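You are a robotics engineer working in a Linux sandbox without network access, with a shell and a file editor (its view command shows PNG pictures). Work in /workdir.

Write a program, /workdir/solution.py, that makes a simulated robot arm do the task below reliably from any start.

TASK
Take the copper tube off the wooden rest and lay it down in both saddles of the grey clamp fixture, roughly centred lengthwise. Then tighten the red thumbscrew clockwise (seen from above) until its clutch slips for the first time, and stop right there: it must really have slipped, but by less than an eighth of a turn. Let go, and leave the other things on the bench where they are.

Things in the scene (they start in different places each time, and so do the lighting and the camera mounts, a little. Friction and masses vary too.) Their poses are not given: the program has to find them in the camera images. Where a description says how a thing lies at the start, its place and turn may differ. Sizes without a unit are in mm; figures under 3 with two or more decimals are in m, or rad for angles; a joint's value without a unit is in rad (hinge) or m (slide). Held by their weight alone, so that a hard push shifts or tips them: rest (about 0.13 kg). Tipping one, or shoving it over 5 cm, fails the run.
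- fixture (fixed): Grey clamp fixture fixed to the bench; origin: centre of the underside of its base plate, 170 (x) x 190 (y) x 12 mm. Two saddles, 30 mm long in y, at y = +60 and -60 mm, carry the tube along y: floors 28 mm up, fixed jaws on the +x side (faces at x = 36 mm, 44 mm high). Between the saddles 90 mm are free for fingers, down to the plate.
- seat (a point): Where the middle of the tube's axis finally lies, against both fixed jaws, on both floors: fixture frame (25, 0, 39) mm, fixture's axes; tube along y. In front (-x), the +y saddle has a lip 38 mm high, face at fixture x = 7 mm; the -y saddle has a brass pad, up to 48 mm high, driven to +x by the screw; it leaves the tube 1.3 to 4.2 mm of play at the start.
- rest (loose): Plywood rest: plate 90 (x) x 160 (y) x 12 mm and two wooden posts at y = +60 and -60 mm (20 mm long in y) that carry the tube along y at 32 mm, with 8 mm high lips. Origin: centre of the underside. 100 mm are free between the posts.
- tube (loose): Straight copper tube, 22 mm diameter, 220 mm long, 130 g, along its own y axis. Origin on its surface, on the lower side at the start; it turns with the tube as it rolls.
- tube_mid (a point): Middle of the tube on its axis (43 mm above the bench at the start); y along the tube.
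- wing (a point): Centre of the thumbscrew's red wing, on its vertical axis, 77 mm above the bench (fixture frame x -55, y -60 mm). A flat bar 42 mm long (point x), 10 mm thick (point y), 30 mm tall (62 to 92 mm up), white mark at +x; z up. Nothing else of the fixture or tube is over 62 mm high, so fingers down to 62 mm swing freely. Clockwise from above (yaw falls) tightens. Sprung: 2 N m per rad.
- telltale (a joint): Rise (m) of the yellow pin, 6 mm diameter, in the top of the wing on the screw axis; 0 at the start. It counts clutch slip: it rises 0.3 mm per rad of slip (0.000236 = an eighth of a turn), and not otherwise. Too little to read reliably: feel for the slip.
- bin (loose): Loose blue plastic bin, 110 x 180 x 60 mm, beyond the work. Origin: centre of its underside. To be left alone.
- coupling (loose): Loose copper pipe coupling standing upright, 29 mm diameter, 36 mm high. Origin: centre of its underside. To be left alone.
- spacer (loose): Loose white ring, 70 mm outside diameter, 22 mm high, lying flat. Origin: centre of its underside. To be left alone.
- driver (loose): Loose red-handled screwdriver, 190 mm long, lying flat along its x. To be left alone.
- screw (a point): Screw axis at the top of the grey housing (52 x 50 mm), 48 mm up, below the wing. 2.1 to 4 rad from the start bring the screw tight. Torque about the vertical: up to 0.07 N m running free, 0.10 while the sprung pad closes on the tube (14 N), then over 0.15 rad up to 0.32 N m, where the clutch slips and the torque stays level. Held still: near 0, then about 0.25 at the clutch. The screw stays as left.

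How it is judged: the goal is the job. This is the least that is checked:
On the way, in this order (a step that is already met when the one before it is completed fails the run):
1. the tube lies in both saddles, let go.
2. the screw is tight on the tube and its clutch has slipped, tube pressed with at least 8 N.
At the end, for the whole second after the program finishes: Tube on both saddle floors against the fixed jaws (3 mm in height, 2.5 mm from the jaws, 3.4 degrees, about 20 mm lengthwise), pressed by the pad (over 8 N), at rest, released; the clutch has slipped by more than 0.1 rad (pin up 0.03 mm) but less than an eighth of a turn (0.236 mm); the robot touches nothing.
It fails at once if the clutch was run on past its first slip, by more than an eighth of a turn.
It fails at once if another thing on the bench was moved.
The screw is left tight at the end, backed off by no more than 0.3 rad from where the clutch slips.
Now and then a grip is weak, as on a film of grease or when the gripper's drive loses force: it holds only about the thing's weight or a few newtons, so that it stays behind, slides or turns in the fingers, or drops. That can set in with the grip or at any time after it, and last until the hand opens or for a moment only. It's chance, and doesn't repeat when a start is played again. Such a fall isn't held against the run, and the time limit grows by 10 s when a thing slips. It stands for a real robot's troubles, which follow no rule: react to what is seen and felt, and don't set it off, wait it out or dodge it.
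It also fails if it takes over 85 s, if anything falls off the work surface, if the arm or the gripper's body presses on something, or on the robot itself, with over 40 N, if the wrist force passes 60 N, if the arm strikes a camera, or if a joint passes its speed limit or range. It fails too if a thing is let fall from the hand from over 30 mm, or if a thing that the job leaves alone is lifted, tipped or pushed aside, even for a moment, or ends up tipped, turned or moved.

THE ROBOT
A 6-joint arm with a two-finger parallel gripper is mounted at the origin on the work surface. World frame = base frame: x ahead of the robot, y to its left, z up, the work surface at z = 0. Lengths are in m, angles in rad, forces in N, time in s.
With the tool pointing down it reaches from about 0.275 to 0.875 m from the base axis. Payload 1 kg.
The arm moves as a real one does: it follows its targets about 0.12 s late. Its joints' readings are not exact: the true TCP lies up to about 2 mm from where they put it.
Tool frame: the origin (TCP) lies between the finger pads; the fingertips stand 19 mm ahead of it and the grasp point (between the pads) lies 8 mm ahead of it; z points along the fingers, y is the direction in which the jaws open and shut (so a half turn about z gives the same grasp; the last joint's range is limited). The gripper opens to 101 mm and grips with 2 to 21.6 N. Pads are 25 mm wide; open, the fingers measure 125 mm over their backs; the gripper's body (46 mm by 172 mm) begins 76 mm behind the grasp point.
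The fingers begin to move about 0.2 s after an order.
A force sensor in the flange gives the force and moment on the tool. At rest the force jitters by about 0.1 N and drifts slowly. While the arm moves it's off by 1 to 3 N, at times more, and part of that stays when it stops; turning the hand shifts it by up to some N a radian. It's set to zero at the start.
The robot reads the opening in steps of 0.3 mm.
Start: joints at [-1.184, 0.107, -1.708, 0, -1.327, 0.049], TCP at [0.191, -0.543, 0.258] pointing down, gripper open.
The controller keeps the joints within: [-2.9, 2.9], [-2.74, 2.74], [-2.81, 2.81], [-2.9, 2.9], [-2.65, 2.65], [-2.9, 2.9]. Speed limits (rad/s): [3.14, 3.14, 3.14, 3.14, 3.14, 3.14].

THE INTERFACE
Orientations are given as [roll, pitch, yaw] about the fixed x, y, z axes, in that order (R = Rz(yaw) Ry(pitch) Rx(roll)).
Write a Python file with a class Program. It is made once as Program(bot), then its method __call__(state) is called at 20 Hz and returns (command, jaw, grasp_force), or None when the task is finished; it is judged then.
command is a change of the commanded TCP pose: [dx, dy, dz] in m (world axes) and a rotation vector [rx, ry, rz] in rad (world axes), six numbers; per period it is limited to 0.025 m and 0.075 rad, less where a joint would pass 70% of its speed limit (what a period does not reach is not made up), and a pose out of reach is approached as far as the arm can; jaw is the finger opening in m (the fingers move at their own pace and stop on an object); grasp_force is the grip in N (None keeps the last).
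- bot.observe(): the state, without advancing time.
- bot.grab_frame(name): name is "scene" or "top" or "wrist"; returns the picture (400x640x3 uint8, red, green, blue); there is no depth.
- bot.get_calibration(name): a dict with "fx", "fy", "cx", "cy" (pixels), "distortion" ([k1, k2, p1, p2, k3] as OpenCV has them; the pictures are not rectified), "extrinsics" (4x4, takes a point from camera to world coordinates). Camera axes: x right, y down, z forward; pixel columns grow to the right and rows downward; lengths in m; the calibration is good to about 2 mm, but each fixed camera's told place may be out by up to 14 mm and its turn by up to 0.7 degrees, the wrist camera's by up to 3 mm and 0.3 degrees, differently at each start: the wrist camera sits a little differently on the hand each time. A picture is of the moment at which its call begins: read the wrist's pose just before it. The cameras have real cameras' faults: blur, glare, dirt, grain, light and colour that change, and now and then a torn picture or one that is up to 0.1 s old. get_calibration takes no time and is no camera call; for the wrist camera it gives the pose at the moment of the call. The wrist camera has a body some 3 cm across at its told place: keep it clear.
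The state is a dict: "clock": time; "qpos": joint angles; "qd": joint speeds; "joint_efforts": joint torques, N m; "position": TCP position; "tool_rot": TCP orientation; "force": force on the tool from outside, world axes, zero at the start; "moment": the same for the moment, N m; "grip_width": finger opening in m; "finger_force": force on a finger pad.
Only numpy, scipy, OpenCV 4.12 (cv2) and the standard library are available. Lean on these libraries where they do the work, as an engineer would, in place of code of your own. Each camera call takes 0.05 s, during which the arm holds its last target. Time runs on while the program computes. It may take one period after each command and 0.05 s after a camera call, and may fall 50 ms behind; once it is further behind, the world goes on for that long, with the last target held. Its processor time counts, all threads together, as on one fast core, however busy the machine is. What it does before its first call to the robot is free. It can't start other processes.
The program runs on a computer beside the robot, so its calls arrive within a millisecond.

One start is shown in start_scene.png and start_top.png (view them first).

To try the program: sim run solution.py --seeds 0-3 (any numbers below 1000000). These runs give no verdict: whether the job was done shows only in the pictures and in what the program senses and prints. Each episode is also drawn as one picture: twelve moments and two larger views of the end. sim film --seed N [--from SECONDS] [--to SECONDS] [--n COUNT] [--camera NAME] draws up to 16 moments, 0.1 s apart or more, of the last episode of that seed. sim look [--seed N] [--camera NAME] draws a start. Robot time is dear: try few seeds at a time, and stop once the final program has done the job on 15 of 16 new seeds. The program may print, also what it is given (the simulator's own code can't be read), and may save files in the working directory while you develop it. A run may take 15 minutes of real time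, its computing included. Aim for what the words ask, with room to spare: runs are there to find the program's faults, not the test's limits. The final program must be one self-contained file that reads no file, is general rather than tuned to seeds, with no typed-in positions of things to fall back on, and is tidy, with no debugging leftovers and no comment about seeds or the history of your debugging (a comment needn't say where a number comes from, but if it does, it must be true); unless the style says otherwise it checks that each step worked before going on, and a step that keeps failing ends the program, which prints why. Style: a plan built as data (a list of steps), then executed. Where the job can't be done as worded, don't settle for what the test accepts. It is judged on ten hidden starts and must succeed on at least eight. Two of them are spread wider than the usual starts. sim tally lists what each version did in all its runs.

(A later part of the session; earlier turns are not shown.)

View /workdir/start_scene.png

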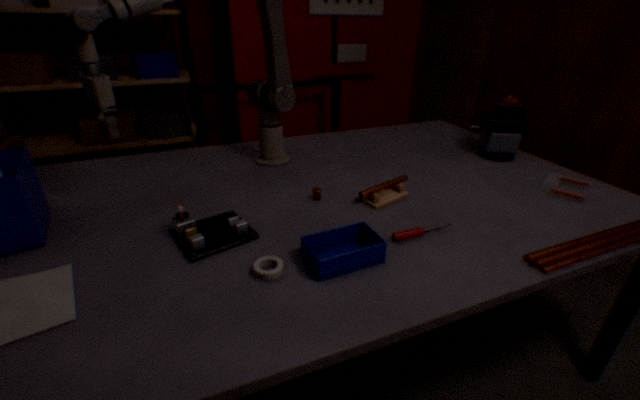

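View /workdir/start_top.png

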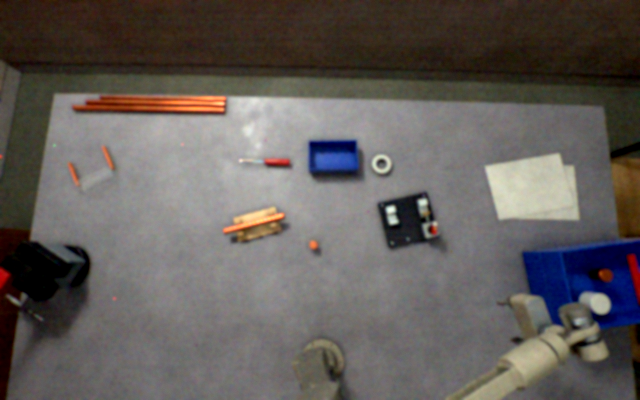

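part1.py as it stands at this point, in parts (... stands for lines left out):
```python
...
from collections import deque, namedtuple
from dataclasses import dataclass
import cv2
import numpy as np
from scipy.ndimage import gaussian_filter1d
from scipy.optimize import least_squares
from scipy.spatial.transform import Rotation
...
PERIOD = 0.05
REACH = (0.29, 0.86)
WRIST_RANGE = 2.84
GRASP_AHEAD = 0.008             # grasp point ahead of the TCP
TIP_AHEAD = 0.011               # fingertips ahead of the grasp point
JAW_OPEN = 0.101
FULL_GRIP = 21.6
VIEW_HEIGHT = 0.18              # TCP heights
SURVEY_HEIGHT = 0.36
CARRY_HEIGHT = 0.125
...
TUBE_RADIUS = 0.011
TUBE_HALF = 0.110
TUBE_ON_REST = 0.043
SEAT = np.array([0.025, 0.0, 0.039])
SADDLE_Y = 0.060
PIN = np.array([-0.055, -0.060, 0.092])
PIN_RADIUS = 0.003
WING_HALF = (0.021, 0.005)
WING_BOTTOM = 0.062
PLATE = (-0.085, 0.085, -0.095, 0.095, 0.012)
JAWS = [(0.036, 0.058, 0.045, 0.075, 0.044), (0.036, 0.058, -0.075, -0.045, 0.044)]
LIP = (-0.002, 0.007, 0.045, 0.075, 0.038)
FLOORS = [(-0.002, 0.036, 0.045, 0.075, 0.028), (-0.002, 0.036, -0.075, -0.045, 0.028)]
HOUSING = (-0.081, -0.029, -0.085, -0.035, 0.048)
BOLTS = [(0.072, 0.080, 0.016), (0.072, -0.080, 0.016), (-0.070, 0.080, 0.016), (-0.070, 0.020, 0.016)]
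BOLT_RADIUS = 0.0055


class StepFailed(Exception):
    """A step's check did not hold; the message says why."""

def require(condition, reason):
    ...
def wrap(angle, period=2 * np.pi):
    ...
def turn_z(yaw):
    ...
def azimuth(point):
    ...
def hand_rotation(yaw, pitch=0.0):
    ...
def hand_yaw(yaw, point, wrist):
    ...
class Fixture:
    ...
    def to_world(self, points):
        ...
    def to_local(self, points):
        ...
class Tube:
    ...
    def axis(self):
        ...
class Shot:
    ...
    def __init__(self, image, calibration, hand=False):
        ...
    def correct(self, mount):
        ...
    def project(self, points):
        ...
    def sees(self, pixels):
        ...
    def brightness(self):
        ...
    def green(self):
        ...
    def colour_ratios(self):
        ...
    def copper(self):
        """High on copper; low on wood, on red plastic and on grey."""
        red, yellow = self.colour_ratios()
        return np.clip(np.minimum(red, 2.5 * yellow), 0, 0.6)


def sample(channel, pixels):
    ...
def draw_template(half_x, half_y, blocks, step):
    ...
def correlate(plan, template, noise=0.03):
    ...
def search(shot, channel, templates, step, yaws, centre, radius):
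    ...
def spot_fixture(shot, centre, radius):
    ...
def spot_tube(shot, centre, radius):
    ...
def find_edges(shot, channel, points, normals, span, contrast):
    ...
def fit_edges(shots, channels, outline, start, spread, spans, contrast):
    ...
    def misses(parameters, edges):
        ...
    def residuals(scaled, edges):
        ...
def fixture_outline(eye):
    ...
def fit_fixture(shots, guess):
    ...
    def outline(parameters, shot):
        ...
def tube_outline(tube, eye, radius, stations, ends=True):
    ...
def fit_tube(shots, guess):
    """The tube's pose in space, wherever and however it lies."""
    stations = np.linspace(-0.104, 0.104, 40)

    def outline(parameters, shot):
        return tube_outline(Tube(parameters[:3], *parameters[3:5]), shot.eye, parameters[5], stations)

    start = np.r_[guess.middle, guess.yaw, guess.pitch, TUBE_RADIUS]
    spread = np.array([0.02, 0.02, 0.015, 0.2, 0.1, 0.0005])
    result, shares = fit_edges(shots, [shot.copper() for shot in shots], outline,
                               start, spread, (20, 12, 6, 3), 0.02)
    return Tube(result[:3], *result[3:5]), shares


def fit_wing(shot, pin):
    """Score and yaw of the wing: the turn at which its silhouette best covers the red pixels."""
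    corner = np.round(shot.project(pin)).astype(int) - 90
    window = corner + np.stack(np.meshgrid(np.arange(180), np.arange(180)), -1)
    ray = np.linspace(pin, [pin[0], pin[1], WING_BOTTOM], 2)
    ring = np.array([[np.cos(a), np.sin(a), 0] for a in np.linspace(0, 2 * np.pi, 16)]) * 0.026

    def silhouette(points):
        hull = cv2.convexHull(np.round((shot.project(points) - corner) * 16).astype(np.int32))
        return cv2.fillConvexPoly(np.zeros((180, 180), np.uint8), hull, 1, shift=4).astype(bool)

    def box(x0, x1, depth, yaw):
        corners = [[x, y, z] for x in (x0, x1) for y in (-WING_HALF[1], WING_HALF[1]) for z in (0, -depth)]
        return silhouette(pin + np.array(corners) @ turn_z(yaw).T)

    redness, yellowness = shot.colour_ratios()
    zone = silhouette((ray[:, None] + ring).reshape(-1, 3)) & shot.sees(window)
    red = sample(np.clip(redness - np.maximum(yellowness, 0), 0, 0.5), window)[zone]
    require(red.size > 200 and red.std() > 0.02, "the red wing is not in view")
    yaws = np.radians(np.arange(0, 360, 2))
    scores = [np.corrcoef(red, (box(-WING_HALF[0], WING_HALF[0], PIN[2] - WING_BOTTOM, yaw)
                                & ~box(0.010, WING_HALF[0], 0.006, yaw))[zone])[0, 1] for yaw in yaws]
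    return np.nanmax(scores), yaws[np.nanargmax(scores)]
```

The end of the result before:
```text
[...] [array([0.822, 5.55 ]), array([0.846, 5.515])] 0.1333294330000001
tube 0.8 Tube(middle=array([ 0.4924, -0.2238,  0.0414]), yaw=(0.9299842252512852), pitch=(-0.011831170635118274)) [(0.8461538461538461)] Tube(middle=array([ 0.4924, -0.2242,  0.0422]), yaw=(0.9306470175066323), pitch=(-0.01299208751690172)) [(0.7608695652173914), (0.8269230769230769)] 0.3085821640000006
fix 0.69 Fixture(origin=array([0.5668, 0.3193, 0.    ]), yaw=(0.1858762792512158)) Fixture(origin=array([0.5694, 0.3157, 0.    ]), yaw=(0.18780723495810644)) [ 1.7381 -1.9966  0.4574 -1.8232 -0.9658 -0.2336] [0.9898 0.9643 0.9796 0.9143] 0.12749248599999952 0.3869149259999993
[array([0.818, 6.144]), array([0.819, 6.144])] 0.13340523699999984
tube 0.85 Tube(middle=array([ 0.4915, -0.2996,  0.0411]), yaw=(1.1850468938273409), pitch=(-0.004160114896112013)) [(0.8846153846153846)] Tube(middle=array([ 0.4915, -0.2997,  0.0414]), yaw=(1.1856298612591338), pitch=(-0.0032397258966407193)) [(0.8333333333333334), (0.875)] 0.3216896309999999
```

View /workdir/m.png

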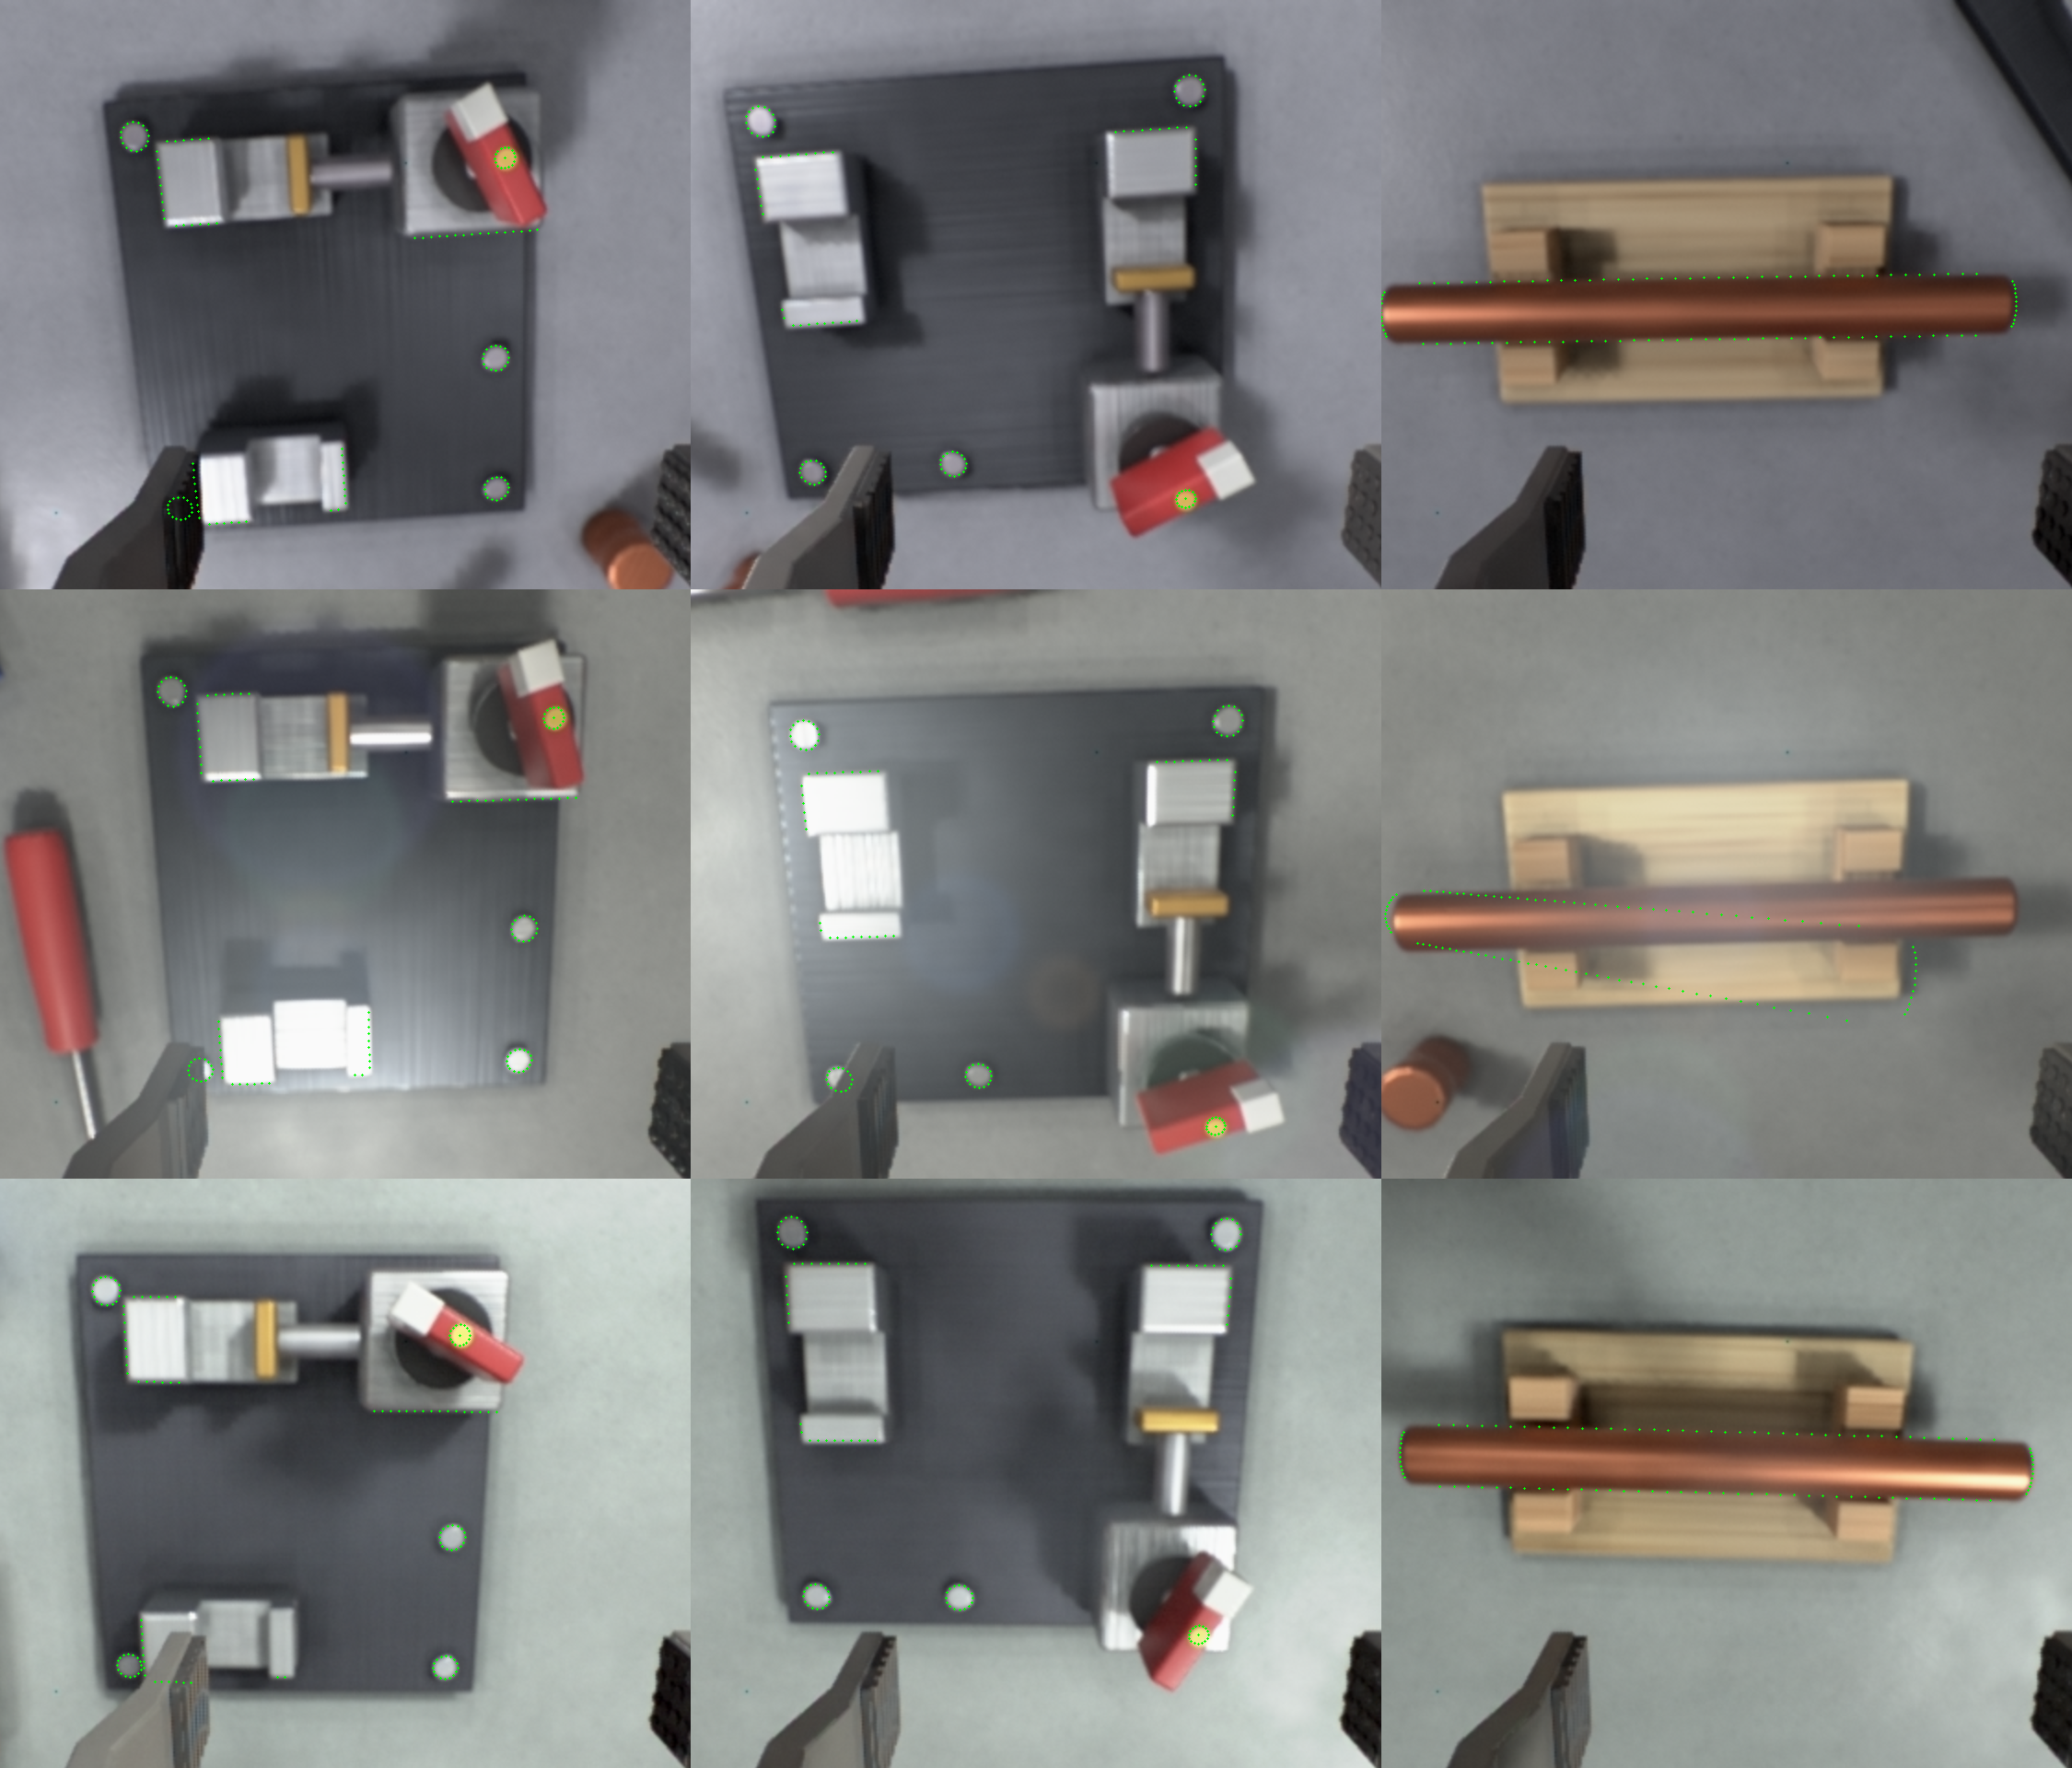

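```bash
cd /workdir; cat > t3.py <<'E'
from part1 import *
import pickle,glob
rows=[]
S=[]
for f in sorted(glob.glob('d/p1*'))[1:3]:
    v=pickle.load(open(f,'rb'))['views'];S+=[Shot(np.median(v[k][2],0),v[k][1],True) for k in (4,0)]
for s in S:
    r,y=s.colour_ratios()
    rows.append(np.hstack([s.copper(),r,r-.6*y]))
cv2.imwrite('m.png',np.clip(np.vstack(rows)*300+50,0,255))
E
python3 t3.py
```

View /workdir/m.png

```text
[ WARN:0@0.781] global loadsave.cpp:1063 imwrite_ Unsupported depth image for selected encoder is fallbacked to CV_8U.
```

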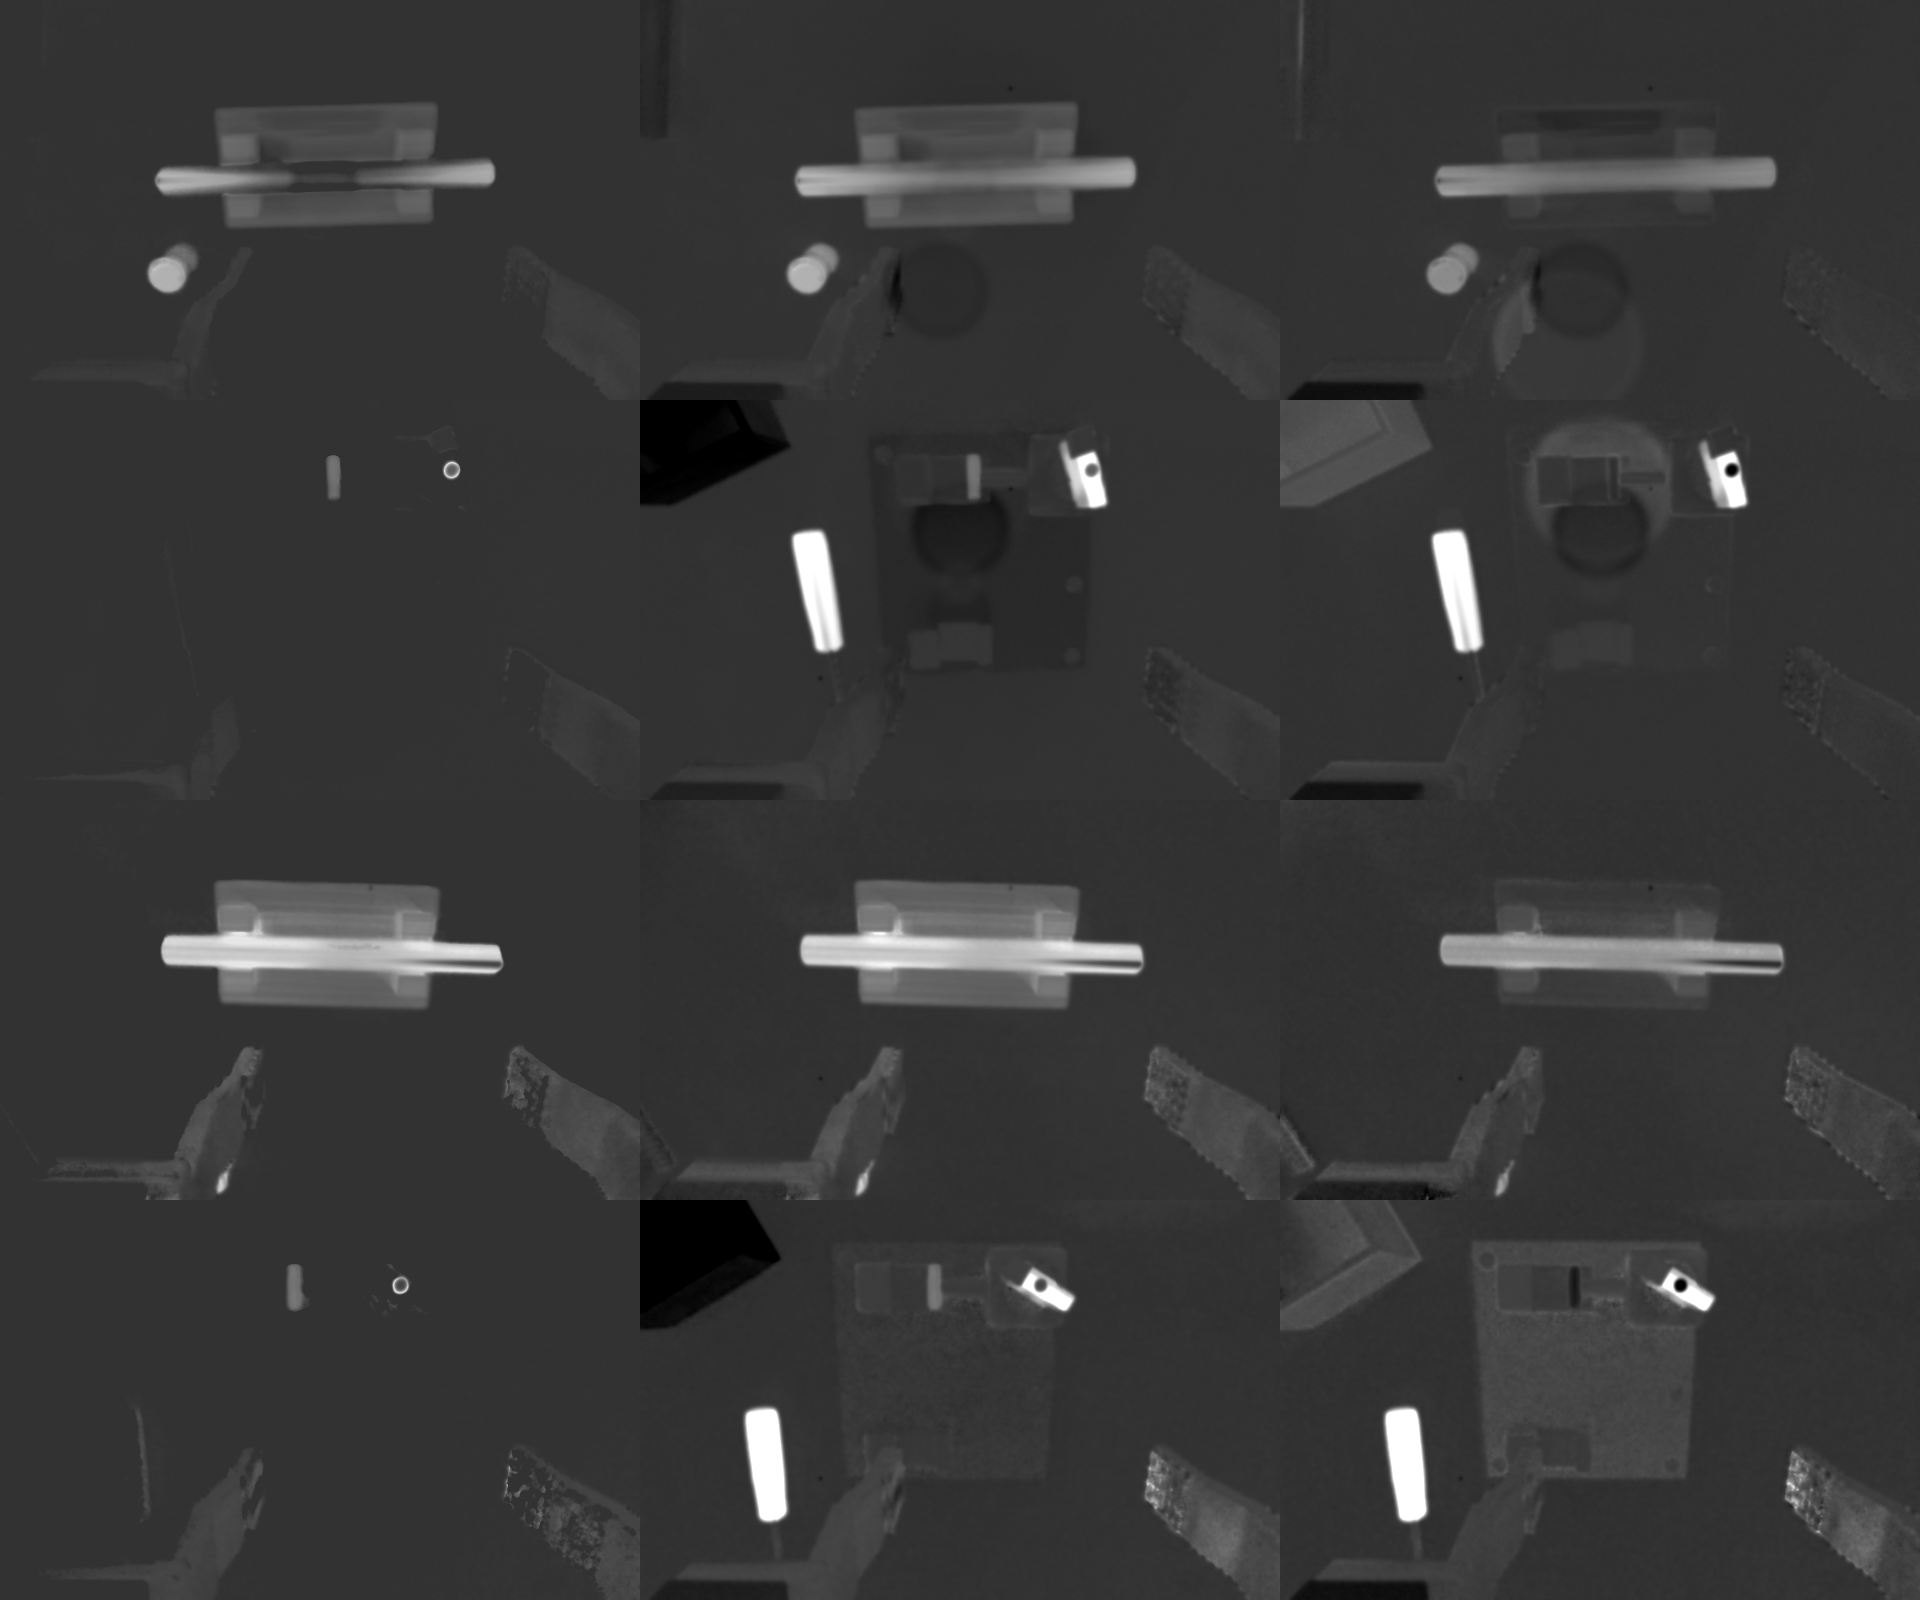

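```bash
cd /workdir; python3 - <<'E'
s=open('part1.py').read()
s=s.replace('''        """High on copper; low on wood, on red plastic and on grey."""
        red, yellow = self.colour_ratios()
        return''','''        """High on copper, low on wood and on grey. From afar, red plastic must be low too."""
        red, yellow = self.colour_ratios()
        if self.hand:
            return np.clip(red - 0.6 * np.maximum(yellow, 0), 0, 0.4)
        return''')
s=s.replace("(20, 12, 6, 3), 0.02)","(20, 12, 6, 3), 0.01)")
s=s.replace("BOLTS = [(0.072, 0.080, 0.016), (0.072, -0.080, 0.016), (-0.070, 0.080, 0.016), (-0.070, 0.020, 0.016)]","BOLTS = [(x, y, 0.016) for x, y in [(0.0725, 0.08), (0.0725, -0.08), (-0.0695, 0.08), (-0.0695, 0.02)]]")
s=s.replace('''def fit_wing(''','''def fit_held_tube(shot, grasp_point, yaw):
    """How far the tube's axis lies above the grasp point, its dip, and the share of edges that agree."""
    stations = np.linspace(0.022, 0.085, 24)
    channel = shot.copper()

    def outline(parameters, _):
        tube = Tube(grasp_point + turn_z(yaw) @ [0.0, parameters[2], parameters[0]], yaw, parameters[1])
        return tube_outline(tube, shot.eye, parameters[3], stations, ends=False)

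    def contrast(parameters):
        points, normals = outline(parameters, shot)
        inside, outside = (sample(channel, shot.project(points + gap * normals)[None]) for gap in (-1e-3, 1e-3))
        return np.mean(inside - outside)

    start = max((np.array([rise, dip, 0.0, TUBE_RADIUS]) for rise in np.arange(-0.012, 0.0121, 0.004)
                 for dip in np.arange(-0.6, 0.61, 0.05)), key=contrast)
    result, shares = fit_edges([shot], [channel], outline, start,
                               np.array([0.005, 0.1, 0.0007, 0.0002]), (10, 5, 3), 0.01)
    return result[0], result[1], shares[0]


def fit_wing(''')
open('part1.py','w').write(s)
E
cat > part2.py <<'E'


# ----------------------------------------------------------------------------------- the arm

class Arm:
    """Motion, grip and sensing. Whatever takes time is a generator of controller commands.

    Poses are those of the grasp point; yaws are not wrapped, so they also fix the last joint.
    """

    def __init__(self, bot):
        self.bot = bot
        self.state = bot.observe()
        self.point = self.measured_point()
        self.yaw, self.pitch = self.state["tool_rot"][2], 0.0
        self.rotation = hand_rotation(self.yaw)
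        self.jaw = JAW_OPEN
        self.mount = np.zeros(6)
        self.recent = deque([self.state], maxlen=6)

    def update(self, state):
        self.state = state
        self.recent.append(state)

    def measured_rotation(self):
        return Rotation.from_euler("xyz", self.state["tool_rot"])

    def measured_point(self):
        return self.state["position"] + self.measured_rotation().apply([0, 0, GRASP_AHEAD])

    def measured_yaw(self):
        return self.yaw + wrap(self.state["tool_rot"][2] - self.yaw)

    def mean(self, key, count=6):
        return np.mean([state[key] for state in list(self.recent)[-count:]], axis=0)

    def command(self, point, yaw, pitch=0.0):
        """One period's command towards a pose close by."""
        rotation = hand_rotation(yaw, pitch)
        ahead = np.array([0, 0, GRASP_AHEAD])
        shift = (point - rotation.apply(ahead)) - (self.point - self.rotation.apply(ahead))
        turn = (rotation * self.rotation.inv()).as_rotvec()
        self.point, self.yaw, self.pitch, self.rotation = np.array(point), yaw, pitch, rotation
        return np.r_[shift, turn], self.jaw, FULL_GRIP

    def wait(self, seconds):
        for _ in range(round(seconds / PERIOD)):
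            yield np.zeros(6), self.jaw, FULL_GRIP

    def move(self, point, yaw, pitch=0.0, speed=0.42, check=None):
        """A smooth move that swings around the base. `check` is called every period."""
        def cylindrical(p, *angles):
            return np.array([np.hypot(p[0], p[1]), azimuth(p), p[2], *angles])

        start = cylindrical(self.point, self.yaw, self.pitch)
        change = cylindrical(point, yaw, pitch) - start
        length = np.linalg.norm([change[0], change[1] * max(start[0], start[0] + change[0]), change[2]])
        duration = 1.5 * max(length / speed, np.hypot(*change[3:]) / 1.45,
                             abs(change[1] - change[3]) / 1.9, 0.5 * np.sqrt(length / 0.1), 0.1)
        for t in np.linspace(0, 1, int(duration / PERIOD) + 2)[1:]:
            radius, angle, height, *angles = start + change * t * t * (3 - 2 * t)
            yield self.command([radius * np.cos(angle), radius * np.sin(angle), height], *angles)
            if check:
                check()

    def settle(self):
        """Come to rest in free space; if commands were not followed in full, go on from where we are."""
        yield from self.wait(0.35)
        if (np.linalg.norm(self.measured_point() - self.point) > 0.003
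                or (self.measured_rotation() * self.rotation.inv()).magnitude() > 0.02):
            yield from self.wait(0.3)
            self.point, self.rotation = self.measured_point(), self.measured_rotation()
            self.yaw = self.measured_yaw()

    def rise(self, height, **options):
        if self.point[2] < height:
            yield from self.move(np.r_[self.point[:2], height], self.yaw, self.pitch, **options)

    def descend(self, point, limit=9.0):
        """Go down to a point where nothing should be met; back off and fail if something is."""
        start, zero = self.point, self.mean("force")

        def check():
            require(self.state["force"][2] - zero[2] < limit, "the fingers met something on the way down")

        try:
            yield from self.move(point, self.yaw, self.pitch, speed=0.07, check=check)
            yield from self.wait(0.2)
            check()
        except StepFailed:
            yield from self.move(start, self.yaw, self.pitch)
            raise

    def set_jaw(self, opening):
        """Order an opening and wait until the fingers have stopped."""
        self.jaw = opening
        yield from self.wait(0.4)
        for _ in range(40):
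            if np.ptp([state["grip_width"] for state in self.recent][-4:]) < 0.0005:
                return
            yield from self.wait(PERIOD)

    def shoot(self, camera="wrist"):
        """The median of three frames, which removes a torn one and some grain."""
        calibration = self.bot.get_calibration(camera)
        a, b, c = (self.bot.grab_frame(camera) for _ in range(3))
        median = np.maximum(np.minimum(a, b), np.minimum(np.maximum(a, b), c))
        shot = Shot(median, calibration, hand=camera == "wrist")
        if shot.hand:
            shot.correct(self.mount)
        return shot

    def look(self, point, yaw, ahead=0.03, height=VIEW_HEIGHT):
        """Take a wrist picture, fingers open, with `point` lying `ahead` of them along the hand's x."""
        self.jaw = JAW_OPEN
        spot = point[:2] - ahead * np.array([np.cos(yaw), np.sin(yaw)])
        spot *= np.clip(np.linalg.norm(spot), REACH[0] + 0.01, REACH[1] - 0.04) / np.linalg.norm(spot)
        yield from self.move(np.r_[spot, height], yaw)
        yield from self.settle()
        return self.shoot()


# ----------------------------------------------------------------------------------- the job

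class Job:
    """The steps of the plan, and what they have found out so far. A step fails by StepFailed."""

    def __init__(self, arm):
        self.arm = arm
        self.fixture_hint = self.tube_hint = None
        self.fixture = self.tube = None
        self.last_shot = None
        self.grasp_offset = 0.0     # of the grasp from the tube's middle, along the hand's x
        self.wing_yaw = None        # not wrapped: it counts the turns
        self.wing_start = None
        self.tight_yaw = None       # the wing's yaw when the torque passed TIGHT_TORQUE

    def glance(self):
        """Take rough places from the top camera; the wrist camera has to confirm them."""
        shot = self.arm.shoot("top")
        centre = np.array([REACH[1] / 2, 0.0, TUBE_ON_REST])
        self.fixture_hint = spot_fixture(shot, centre, 0.75)[1]
        self.tube_hint = spot_tube(shot, centre, 0.75)[1]
        yield from self.arm.wait(PERIOD)

    def survey(self, spot, enough, near):
        """Search the bench from high up with the wrist camera, starting nearest to `near`."""
        yield from self.arm.rise(VIEW_HEIGHT)
        middle = np.mean(REACH)
        places = [middle * np.array([np.cos(angle), np.sin(angle), 0]) for angle in (-0.7, 0.0, 0.7)]
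        best = (-1.0, None)
        for place in [near] + sorted(places, key=lambda place: np.linalg.norm(place - near)):
            shot = yield from self.arm.look(place, azimuth(place), 0.0, SURVEY_HEIGHT)
            best = max(best, spot(shot, np.r_[place[:2], 0.025], 0.45), key=lambda found: found[0])
            if best[0] > enough:
                break
        return best[1]

    def find_fixture(self):
        """Three views a quarter turn apart give its pose and the wrist camera's mounting error."""
        guess, self.fixture_hint = self.fixture_hint, None
        if guess is None:
            guess = yield from self.survey(spot_fixture, 0.55, self.arm.point)
        shots = []
        for turn in (-np.pi / 2, 0.0, np.pi / 2):
            shots.append((yield from self.arm.look(guess.origin, azimuth(guess.origin) + turn)))
            if len(shots) == 1:
                guess = spot_fixture(shots[0], guess.origin, 0.2)[1]
                guess, _, shares = fit_fixture(shots, guess)
                require(shares[0] > 0.5, "the fixture is not where it seemed to be")
        fixture, mount, shares = fit_fixture(shots, guess)
        require(np.median(shares) > 0.65 and min(shares) > 0.4, "the views of the fixture disagree")
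        self.fixture, self.arm.mount = fixture, mount

    def view_tube(self, guess, across_first):
        """Measure the tube in two views: the hand across it, and along it as for grasping."""
        along = hand_yaw(guess.yaw, guess.middle, -np.pi / 2)
        views = [(along - np.pi / 2, 0.0), (along, 0.02)]
        shots = []
        for yaw, ahead in views if across_first else views[::-1]:
            shots.append((yield from self.arm.look(guess.middle, yaw, ahead)))
            if across_first and len(shots) == 1:
                score, guess = spot_tube(shots[0], guess.middle, 0.25)
                require(score > 0.55, "the tube is not where it seemed to be")
                guess = fit_tube(shots, guess)[0]
        self.last_shot = shots[-1]
        tube, shares = fit_tube(shots, guess)
        require(min(shares) > 0.55, "the views of the tube disagree")
        return tube

    def find_tube(self):
        yield from self.arm.set_jaw(JAW_OPEN) if self.arm.point[2] < CARRY_HEIGHT - 0.01 else ()
        yield from self.arm.rise(CARRY_HEIGHT)
        guess, self.tube_hint = self.tube_hint, None
        if guess is None:
            guess = yield from self.survey(spot_tube, 0.68, self.arm.point)
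        self.tube = yield from self.view_tube(guess, across_first=True)

    def grasp_point(self, tube, offset):
        """Where to grasp, `offset` along the tube, and by how much the fingers clear the fixture there."""
        point = tube.middle + offset * tube.axis
        footprint = np.array([[x, y, 0] for x in np.linspace(-0.016, 0.016, 5)
                              for y in np.linspace(-0.036, 0.036, 13)])
        local = self.fixture.to_local(point + footprint @ turn_z(tube.yaw).T)
        wing = (*(PIN[0] + np.array([-1, 1]) * WING_HALF[0]), *(PIN[1] + np.array([-1, 1]) * WING_HALF[0]), PIN[2])
        ground = max([0.0] + [top for x0, x1, y0, y1, top in [PLATE, LIP, HOUSING, wing] + JAWS + FLOORS
                              if np.any((local[:, 0] > x0) & (local[:, 0] < x1)
                                        & (local[:, 1] > y0) & (local[:, 1] < y1))])
        height = max(point[2] - GRASP_DEPTH, ground + TIP_AHEAD + 0.003)
        return np.r_[point[:2], height], height - point[2]

    def check_hold(self):
        require(abs(self.arm.state["grip_width"] - 2 * TUBE_RADIUS) < 0.004, "the tube is not in the fingers")

    def pick_tube(self):
        arm = self.arm
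        yaw = hand_yaw(self.tube.yaw, self.tube.middle, -np.pi / 2)
        tube = Tube(self.tube.middle, yaw, self.tube.pitch * np.cos(yaw - self.tube.yaw))
        offsets = [offset for offset in sorted(np.arange(-0.04, 0.041, 0.005), key=abs)
                   if self.grasp_point(tube, offset)[1] < 0.006]
        require(offsets, "the tube lies where the fingers cannot get at it")
        self.grasp_offset = offsets[0]
        point = self.grasp_point(tube, self.grasp_offset)[0]
        pitch = tube.pitch if abs(tube.pitch) > 0.05 else 0.0
        arm.jaw = TUBE_OPENING
        yield from arm.move(point + [0, 0, 0.045], yaw, pitch)
        yield from arm.settle()
        yield from arm.descend(point)
        yield from arm.set_jaw(0.0)
        self.tube_hint = tube
        self.check_hold()
        yield from arm.rise(CARRY_HEIGHT, speed=0.15, check=self.check_hold)
        self.tube_hint = None

    def lay_tube(self):
        """Carry the tube over, see how it sits in the fingers, lower it by feel and let go."""
        arm, fixture = self.arm, self.fixture
        yaw = hand_yaw(fixture.yaw + np.pi / 2, fixture.origin, azimuth(arm.point) - arm.yaw)
        heading = turn_z(yaw)[:, 0]
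        across = turn_z(fixture.yaw)[:, 0]
        seat = fixture.to_world(SEAT) - 0.0008 * across + np.clip(self.grasp_offset, -0.028, 0.028) * heading
        yield from arm.move(np.r_[seat[:2], CARRY_HEIGHT], yaw, check=self.check_hold)
        yield from arm.settle()
        rise, dip, share = fit_held_tube(arm.shoot(), arm.measured_point(), yaw)
        print("held", rise, dip, share)
        if share < 0.5:
            rise, dip = GRASP_DEPTH, 0.0
        pitch = -np.clip(dip, -0.5, 0.5) if abs(dip) > 0.08 else 0.0
        floor = seat[2] - rise
        yield from arm.move(np.r_[seat[:2], floor + 0.026], yaw, pitch, check=self.check_hold)
        yield from arm.wait(0.4)
        self.tube_hint = Tube(seat, yaw)
        zero = arm.mean("force", 4)
        while arm.point[2] > floor - 0.010:
            force = arm.mean("force", 2) - zero
            side = force @ across
            give = np.clip(0.0001 * (side - np.clip(side, -2.0, 2.0)), -0.0004, 0.0004)
            if force[2] > 5.0 and abs(side) < 0.6 * force[2] or force[2] > 15.0:
                break
            step = 0.0012 if arm.point[2] > floor + 0.008 else 0.0005
            yield arm.command(arm.point + give * across - [0, 0, step * (force[2] < 3.0 or 0.3)], yaw, pitch)
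            self.check_hold()
        print("touch", fixture.to_local(arm.measured_point()), floor, force)
        yield arm.command(np.r_[arm.point[:2], arm.measured_point()[2]], yaw, pitch)
        yield from arm.set_jaw(TUBE_OPENING)
        yield from arm.rise(CARRY_HEIGHT)

    def check_seated(self):
        """Both ends must lie on the saddle floors, between the jaws and the pad or lip."""
        guess = Tube(self.fixture.to_world(SEAT), self.fixture.yaw + np.pi / 2)
        tube = yield from self.view_tube(guess, across_first=False)
        self.tube_hint = tube
        middle = self.fixture.to_local(tube.middle) - SEAT
        ends = self.fixture.to_local(tube.middle + np.outer([-SADDLE_Y, SADDLE_Y], tube.axis)) - SEAT
        print("seated", middle, ends)
        require(np.all(np.abs(ends[:, 2]) < 0.005) and np.all(np.abs(ends[:, 0] + 0.003) < 0.007),
                "the tube is not down in both saddles")
        require(abs(middle[1]) < 0.016, "the tube is not centred lengthwise")

    def see_wing(self):
        """Read the wing's yaw from above it, keeping count of the turns made so far."""
        arm, pin = self.arm, self.fixture.to_world(PIN)
        shot, self.last_shot = self.last_shot, None
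        if shot is None or not shot.sees(shot.project(pin + 0.03 * np.vstack([np.eye(3), -np.eye(3)]))).all():
            yield from arm.set_jaw(WING_OPENING)
            yield from arm.rise(CARRY_HEIGHT)
            shot = yield from arm.look(pin, arm.yaw, height=CARRY_HEIGHT + 0.02)
        score, yaw = fit_wing(shot, pin)
        print("wing", score, yaw, self.wing_yaw)
        require(score > 0.55, "the wing's turn cannot be made out")
        if self.wing_yaw is None:
            self.wing_start = self.wing_yaw = yaw
        self.wing_yaw += wrap(yaw - self.wing_yaw, np.pi)

    def approach_wing(self):
        """Lower the open fingers round the wing, the last joint wound back to leave room for turning."""
        arm, pin = self.arm, self.fixture.to_world(PIN)
        yaw = hand_yaw(self.wing_yaw, pin, -WRIST_RANGE + np.pi / 2)
        arm.jaw = WING_OPENING
        yield from arm.move(pin + [0, 0, TIP_AHEAD + 0.015], yaw)
        yield from arm.settle()
        yield from arm.descend(np.r_[pin[:2], WING_BOTTOM + TIP_AHEAD + 0.004])

    def tighten(self):
        """Turn in strokes, taking a new grip when the last joint runs out, until the clutch has slipped."""
        arm = self.arm
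        while not (yield from self.stroke()):
            yield from arm.set_jaw(WING_OPENING)
            yield from arm.move(arm.point, arm.yaw + np.pi)
            yield from arm.wait(0.3)

    def stroke(self):
        """One grip and turn. True once the clutch has slipped, False if the last joint ran out first."""
        arm = self.arm
        yield from arm.wait(0.1)
        zero = arm.mean("moment")[2]
        yield from arm.set_jaw(0.0)
        width = arm.state["grip_width"]
        require(abs(width - 2 * WING_HALF[1]) < 0.004, "the wing is not square in the fingers")
        lead = wrap(self.wing_yaw - arm.measured_yaw(), np.pi)
        turns = self.wing_yaw - lead - arm.measured_yaw()
        while True:
            torque = arm.mean("moment", 3)[2] - zero
            pried = np.arctan((arm.state["grip_width"] - width) / PAD_WIDTH)
            self.wing_yaw = arm.measured_yaw() + turns + max(pried, 0.0)
            require(pried < 0.2, "the wing is prying the fingers open")
            require(torque < 0.55, "the screw is jammed")
            require(self.wing_start - self.wing_yaw < 5.2, "the screw does not come tight")
            if self.tight_yaw is None and torque > TIGHT_TORQUE:
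                self.tight_yaw = self.wing_yaw
                print("tight", self.wing_start - self.wing_yaw, arm.state["clock"])
            if self.tight_yaw is None:
                if arm.state["qpos"][5] > WRIST_RANGE - 0.7:
                    yield from arm.wait(0.2)
                    self.wing_yaw = arm.measured_yaw() + turns
                    return False
            elif self.tight_yaw - self.wing_yaw > PAST_TIGHT:
                print("end", torque)
                return True
            speed = 0.55 if self.tight_yaw is None else 0.35
            yield arm.command(arm.point, arm.yaw - speed * PERIOD)

    def let_go(self):
        arm = self.arm
        yield from arm.wait(0.2)
        yield from arm.set_jaw(WING_OPENING)
        require(arm.state["grip_width"] > WING_OPENING - 0.01, "the fingers did not open")
        yield from arm.rise(CARRY_HEIGHT + 0.02)
        yield from arm.wait(0.2)


GRASP_DEPTH = 0.004
TUBE_OPENING = 0.046
WING_OPENING = 0.056
PAD_WIDTH = 0.025
TIGHT_TORQUE = 0.21
PAST_TIGHT = 0.47

# ---------------------------------------------------------------------------------- the plan

Step = namedtuple("Step", "name action tries back_to")

PLAN = [
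    Step("glance at the bench", Job.glance, 1, None),
    Step("find the fixture", Job.find_fixture, 3, "find the fixture"),
    Step("find the tube", Job.find_tube, 4, "find the tube"),
    Step("pick up the tube", Job.pick_tube, 4, "find the tube"),
    Step("lay the tube in the saddles", Job.lay_tube, 3, "find the tube"),
    Step("check that the tube is seated", Job.check_seated, 3, "find the tube"),
    Step("see how the wing stands", Job.see_wing, 3, "see how the wing stands"),
    Step("approach the wing", Job.approach_wing, 3, "see how the wing stands"),
    Step("tighten until the clutch slips", Job.tighten, 4, "see how the wing stands"),
    Step("let go", Job.let_go, 2, "let go"),
]


class Program:
    """Runs PLAN. A failed step sends it back to that step's `back_to`, until its tries are used up."""

    def __init__(self, bot):
        self.arm = Arm(bot)
        self.job = Job(self.arm)
        self.commands = self.execute(PLAN)

    def __call__(self, state):
        self.arm.update(state)
        return next(self.commands, None)

    def execute(self, plan):
        names = [step.name for step in plan]
        failures = dict.fromkeys(names, 0)
        index = 0
        while index < len(plan):
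            step = plan[index]
            try:
                yield from step.action(self.job)
                print(f"{self.arm.state['clock']:5.1f} s  done: {step.name}")
                index += 1
            except StepFailed as reason:
                failures[step.name] += 1
                print(f"{self.arm.state['clock']:5.1f} s  failed: {step.name}: {reason}")
                if failures[step.name] == step.tries:
                    print(f"Giving up: could not {step.name} in {step.tries} tries: {reason}")
                    return
                index = names.index(step.back_to)
E
cat > devtail.py <<'E'

import pickle,time,traceback
_P=Program
class Program(_P):
    def __init__(s,bot):
        super().__init__(bot);s.log=[];s.shots=[];o=s.arm.shoot;s.id=time.time_ns()%10**15//10**6
        def shoot(camera='wrist'):
            r=o(camera);s.shots.append((s.arm.state['clock'],r.image.astype(np.uint8),bot.get_calibration(camera),r.hand,s.arm.mount,s.arm.state));return r
        s.arm.shoot=shoot;np.set_printoptions(precision=4,suppress=True,linewidth=160);print('id',s.id)
    def __call__(s,st):
        try: c=super().__call__(st)
        except Exception: print(traceback.format_exc());c=None
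        s.log.append(dict(st,cmd=s.arm.point.copy(),yaw=s.arm.yaw,jaw=s.arm.jaw,wing=s.job.wing_yaw or 0))
        if c is None or st['clock']>84 and len(s.log)%20==0:
            f=s.job.fixture
            pickle.dump(dict(log=s.log,shots=s.shots,fx=f and (f.origin,f.yaw)),open('d/r_%d.pkl'%s.id,'wb'))
        return c
E
cat > mk.sh <<'E'
cat part1.py part2.py > solution.py; cat solution.py devtail.py > dev.py
E
sh mk.sh; sim run dev.py --seeds 3,8
```

```text
seed 3: ran (43.11 s, 0.91 s of it while the program computed)
  peaks (forces smoothed over 0.04 s; joint_speed as a share of its limit): {'wrist_N': 6.55, 'joint_speed': 0.56}
  printed:
    id 218214547
      0.5 s  done: glance at the bench
      7.9 s  done: find the fixture
     12.8 s  done: find the tube
     16.9 s  done: pick up the tube
    held 0.003102233627897204 -0.006222770999500354 0.875
    touch [ 0.0259 -0.0004  0.0359] 0.03589776637210279 [-0.8286  0.286   5.2045]
     23.0 s  done: lay the tube in the saddles
    seated [-0.     -0.0015  0.0002] [[ 0.0001 -0.0615 -0.0017]
     [-0.0002  0.0585  0.0022]]
     26.1 s  done: check that the tube is seated
    wing 0.8377291515923417 5.235987755982989 None
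     28.4 s  done: see how the wing stands
     32.1 s  done: approach the wing
    tight 3.031365275179665 38.6083
    end 0.30491467130896555
     39.9 s  done: tighten until the clutch slips
     41.8 s  done: let go
seed 8: ran (49.88 s, 0.88 s of it while the program computed)
  peaks (forces smoothed over 0.04 s; joint_speed as a share of its limit): {'wrist_N': 5.91, 'joint_speed': 0.47}
  printed:
    id 218214547
      0.5 s  done: glance at the bench
      9.8 s  done: find the fixture
     15.3 s  done: find the tube
     19.3 s  done: pick up the tube
    held 0.0037157400747546247 -0.0016522464389642862 0.9375
    touch [0.0254 0.0006 0.0362] 0.035284259925245365 [-1.08   -0.6431  5.9368]
     26.8 s  done: lay the tube in the saddles
    seated [ 0.0003 -0.0003  0.001 ] [[ 0.0001 -0.0603  0.0006]
     [ 0.0004  0.0597  0.0014]]
     29.9 s  done: check that the tube is seated
    wing 0.7714491701262659 6.073745796940266 None
     32.1 s  done: see how the wing stands
     36.6 s  done: approach the wing
    tight 4.283955446013855 45.3833
    end 0.25877523154897314
     46.7 s  done: tighten until the clutch slips
     48.6 s  done: let go
seed 3 drawn, picture: /workdir/pics/film_18_3.png
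seed 8 drawn, picture: /workdir/pics/film_18_8.png
2 run
```

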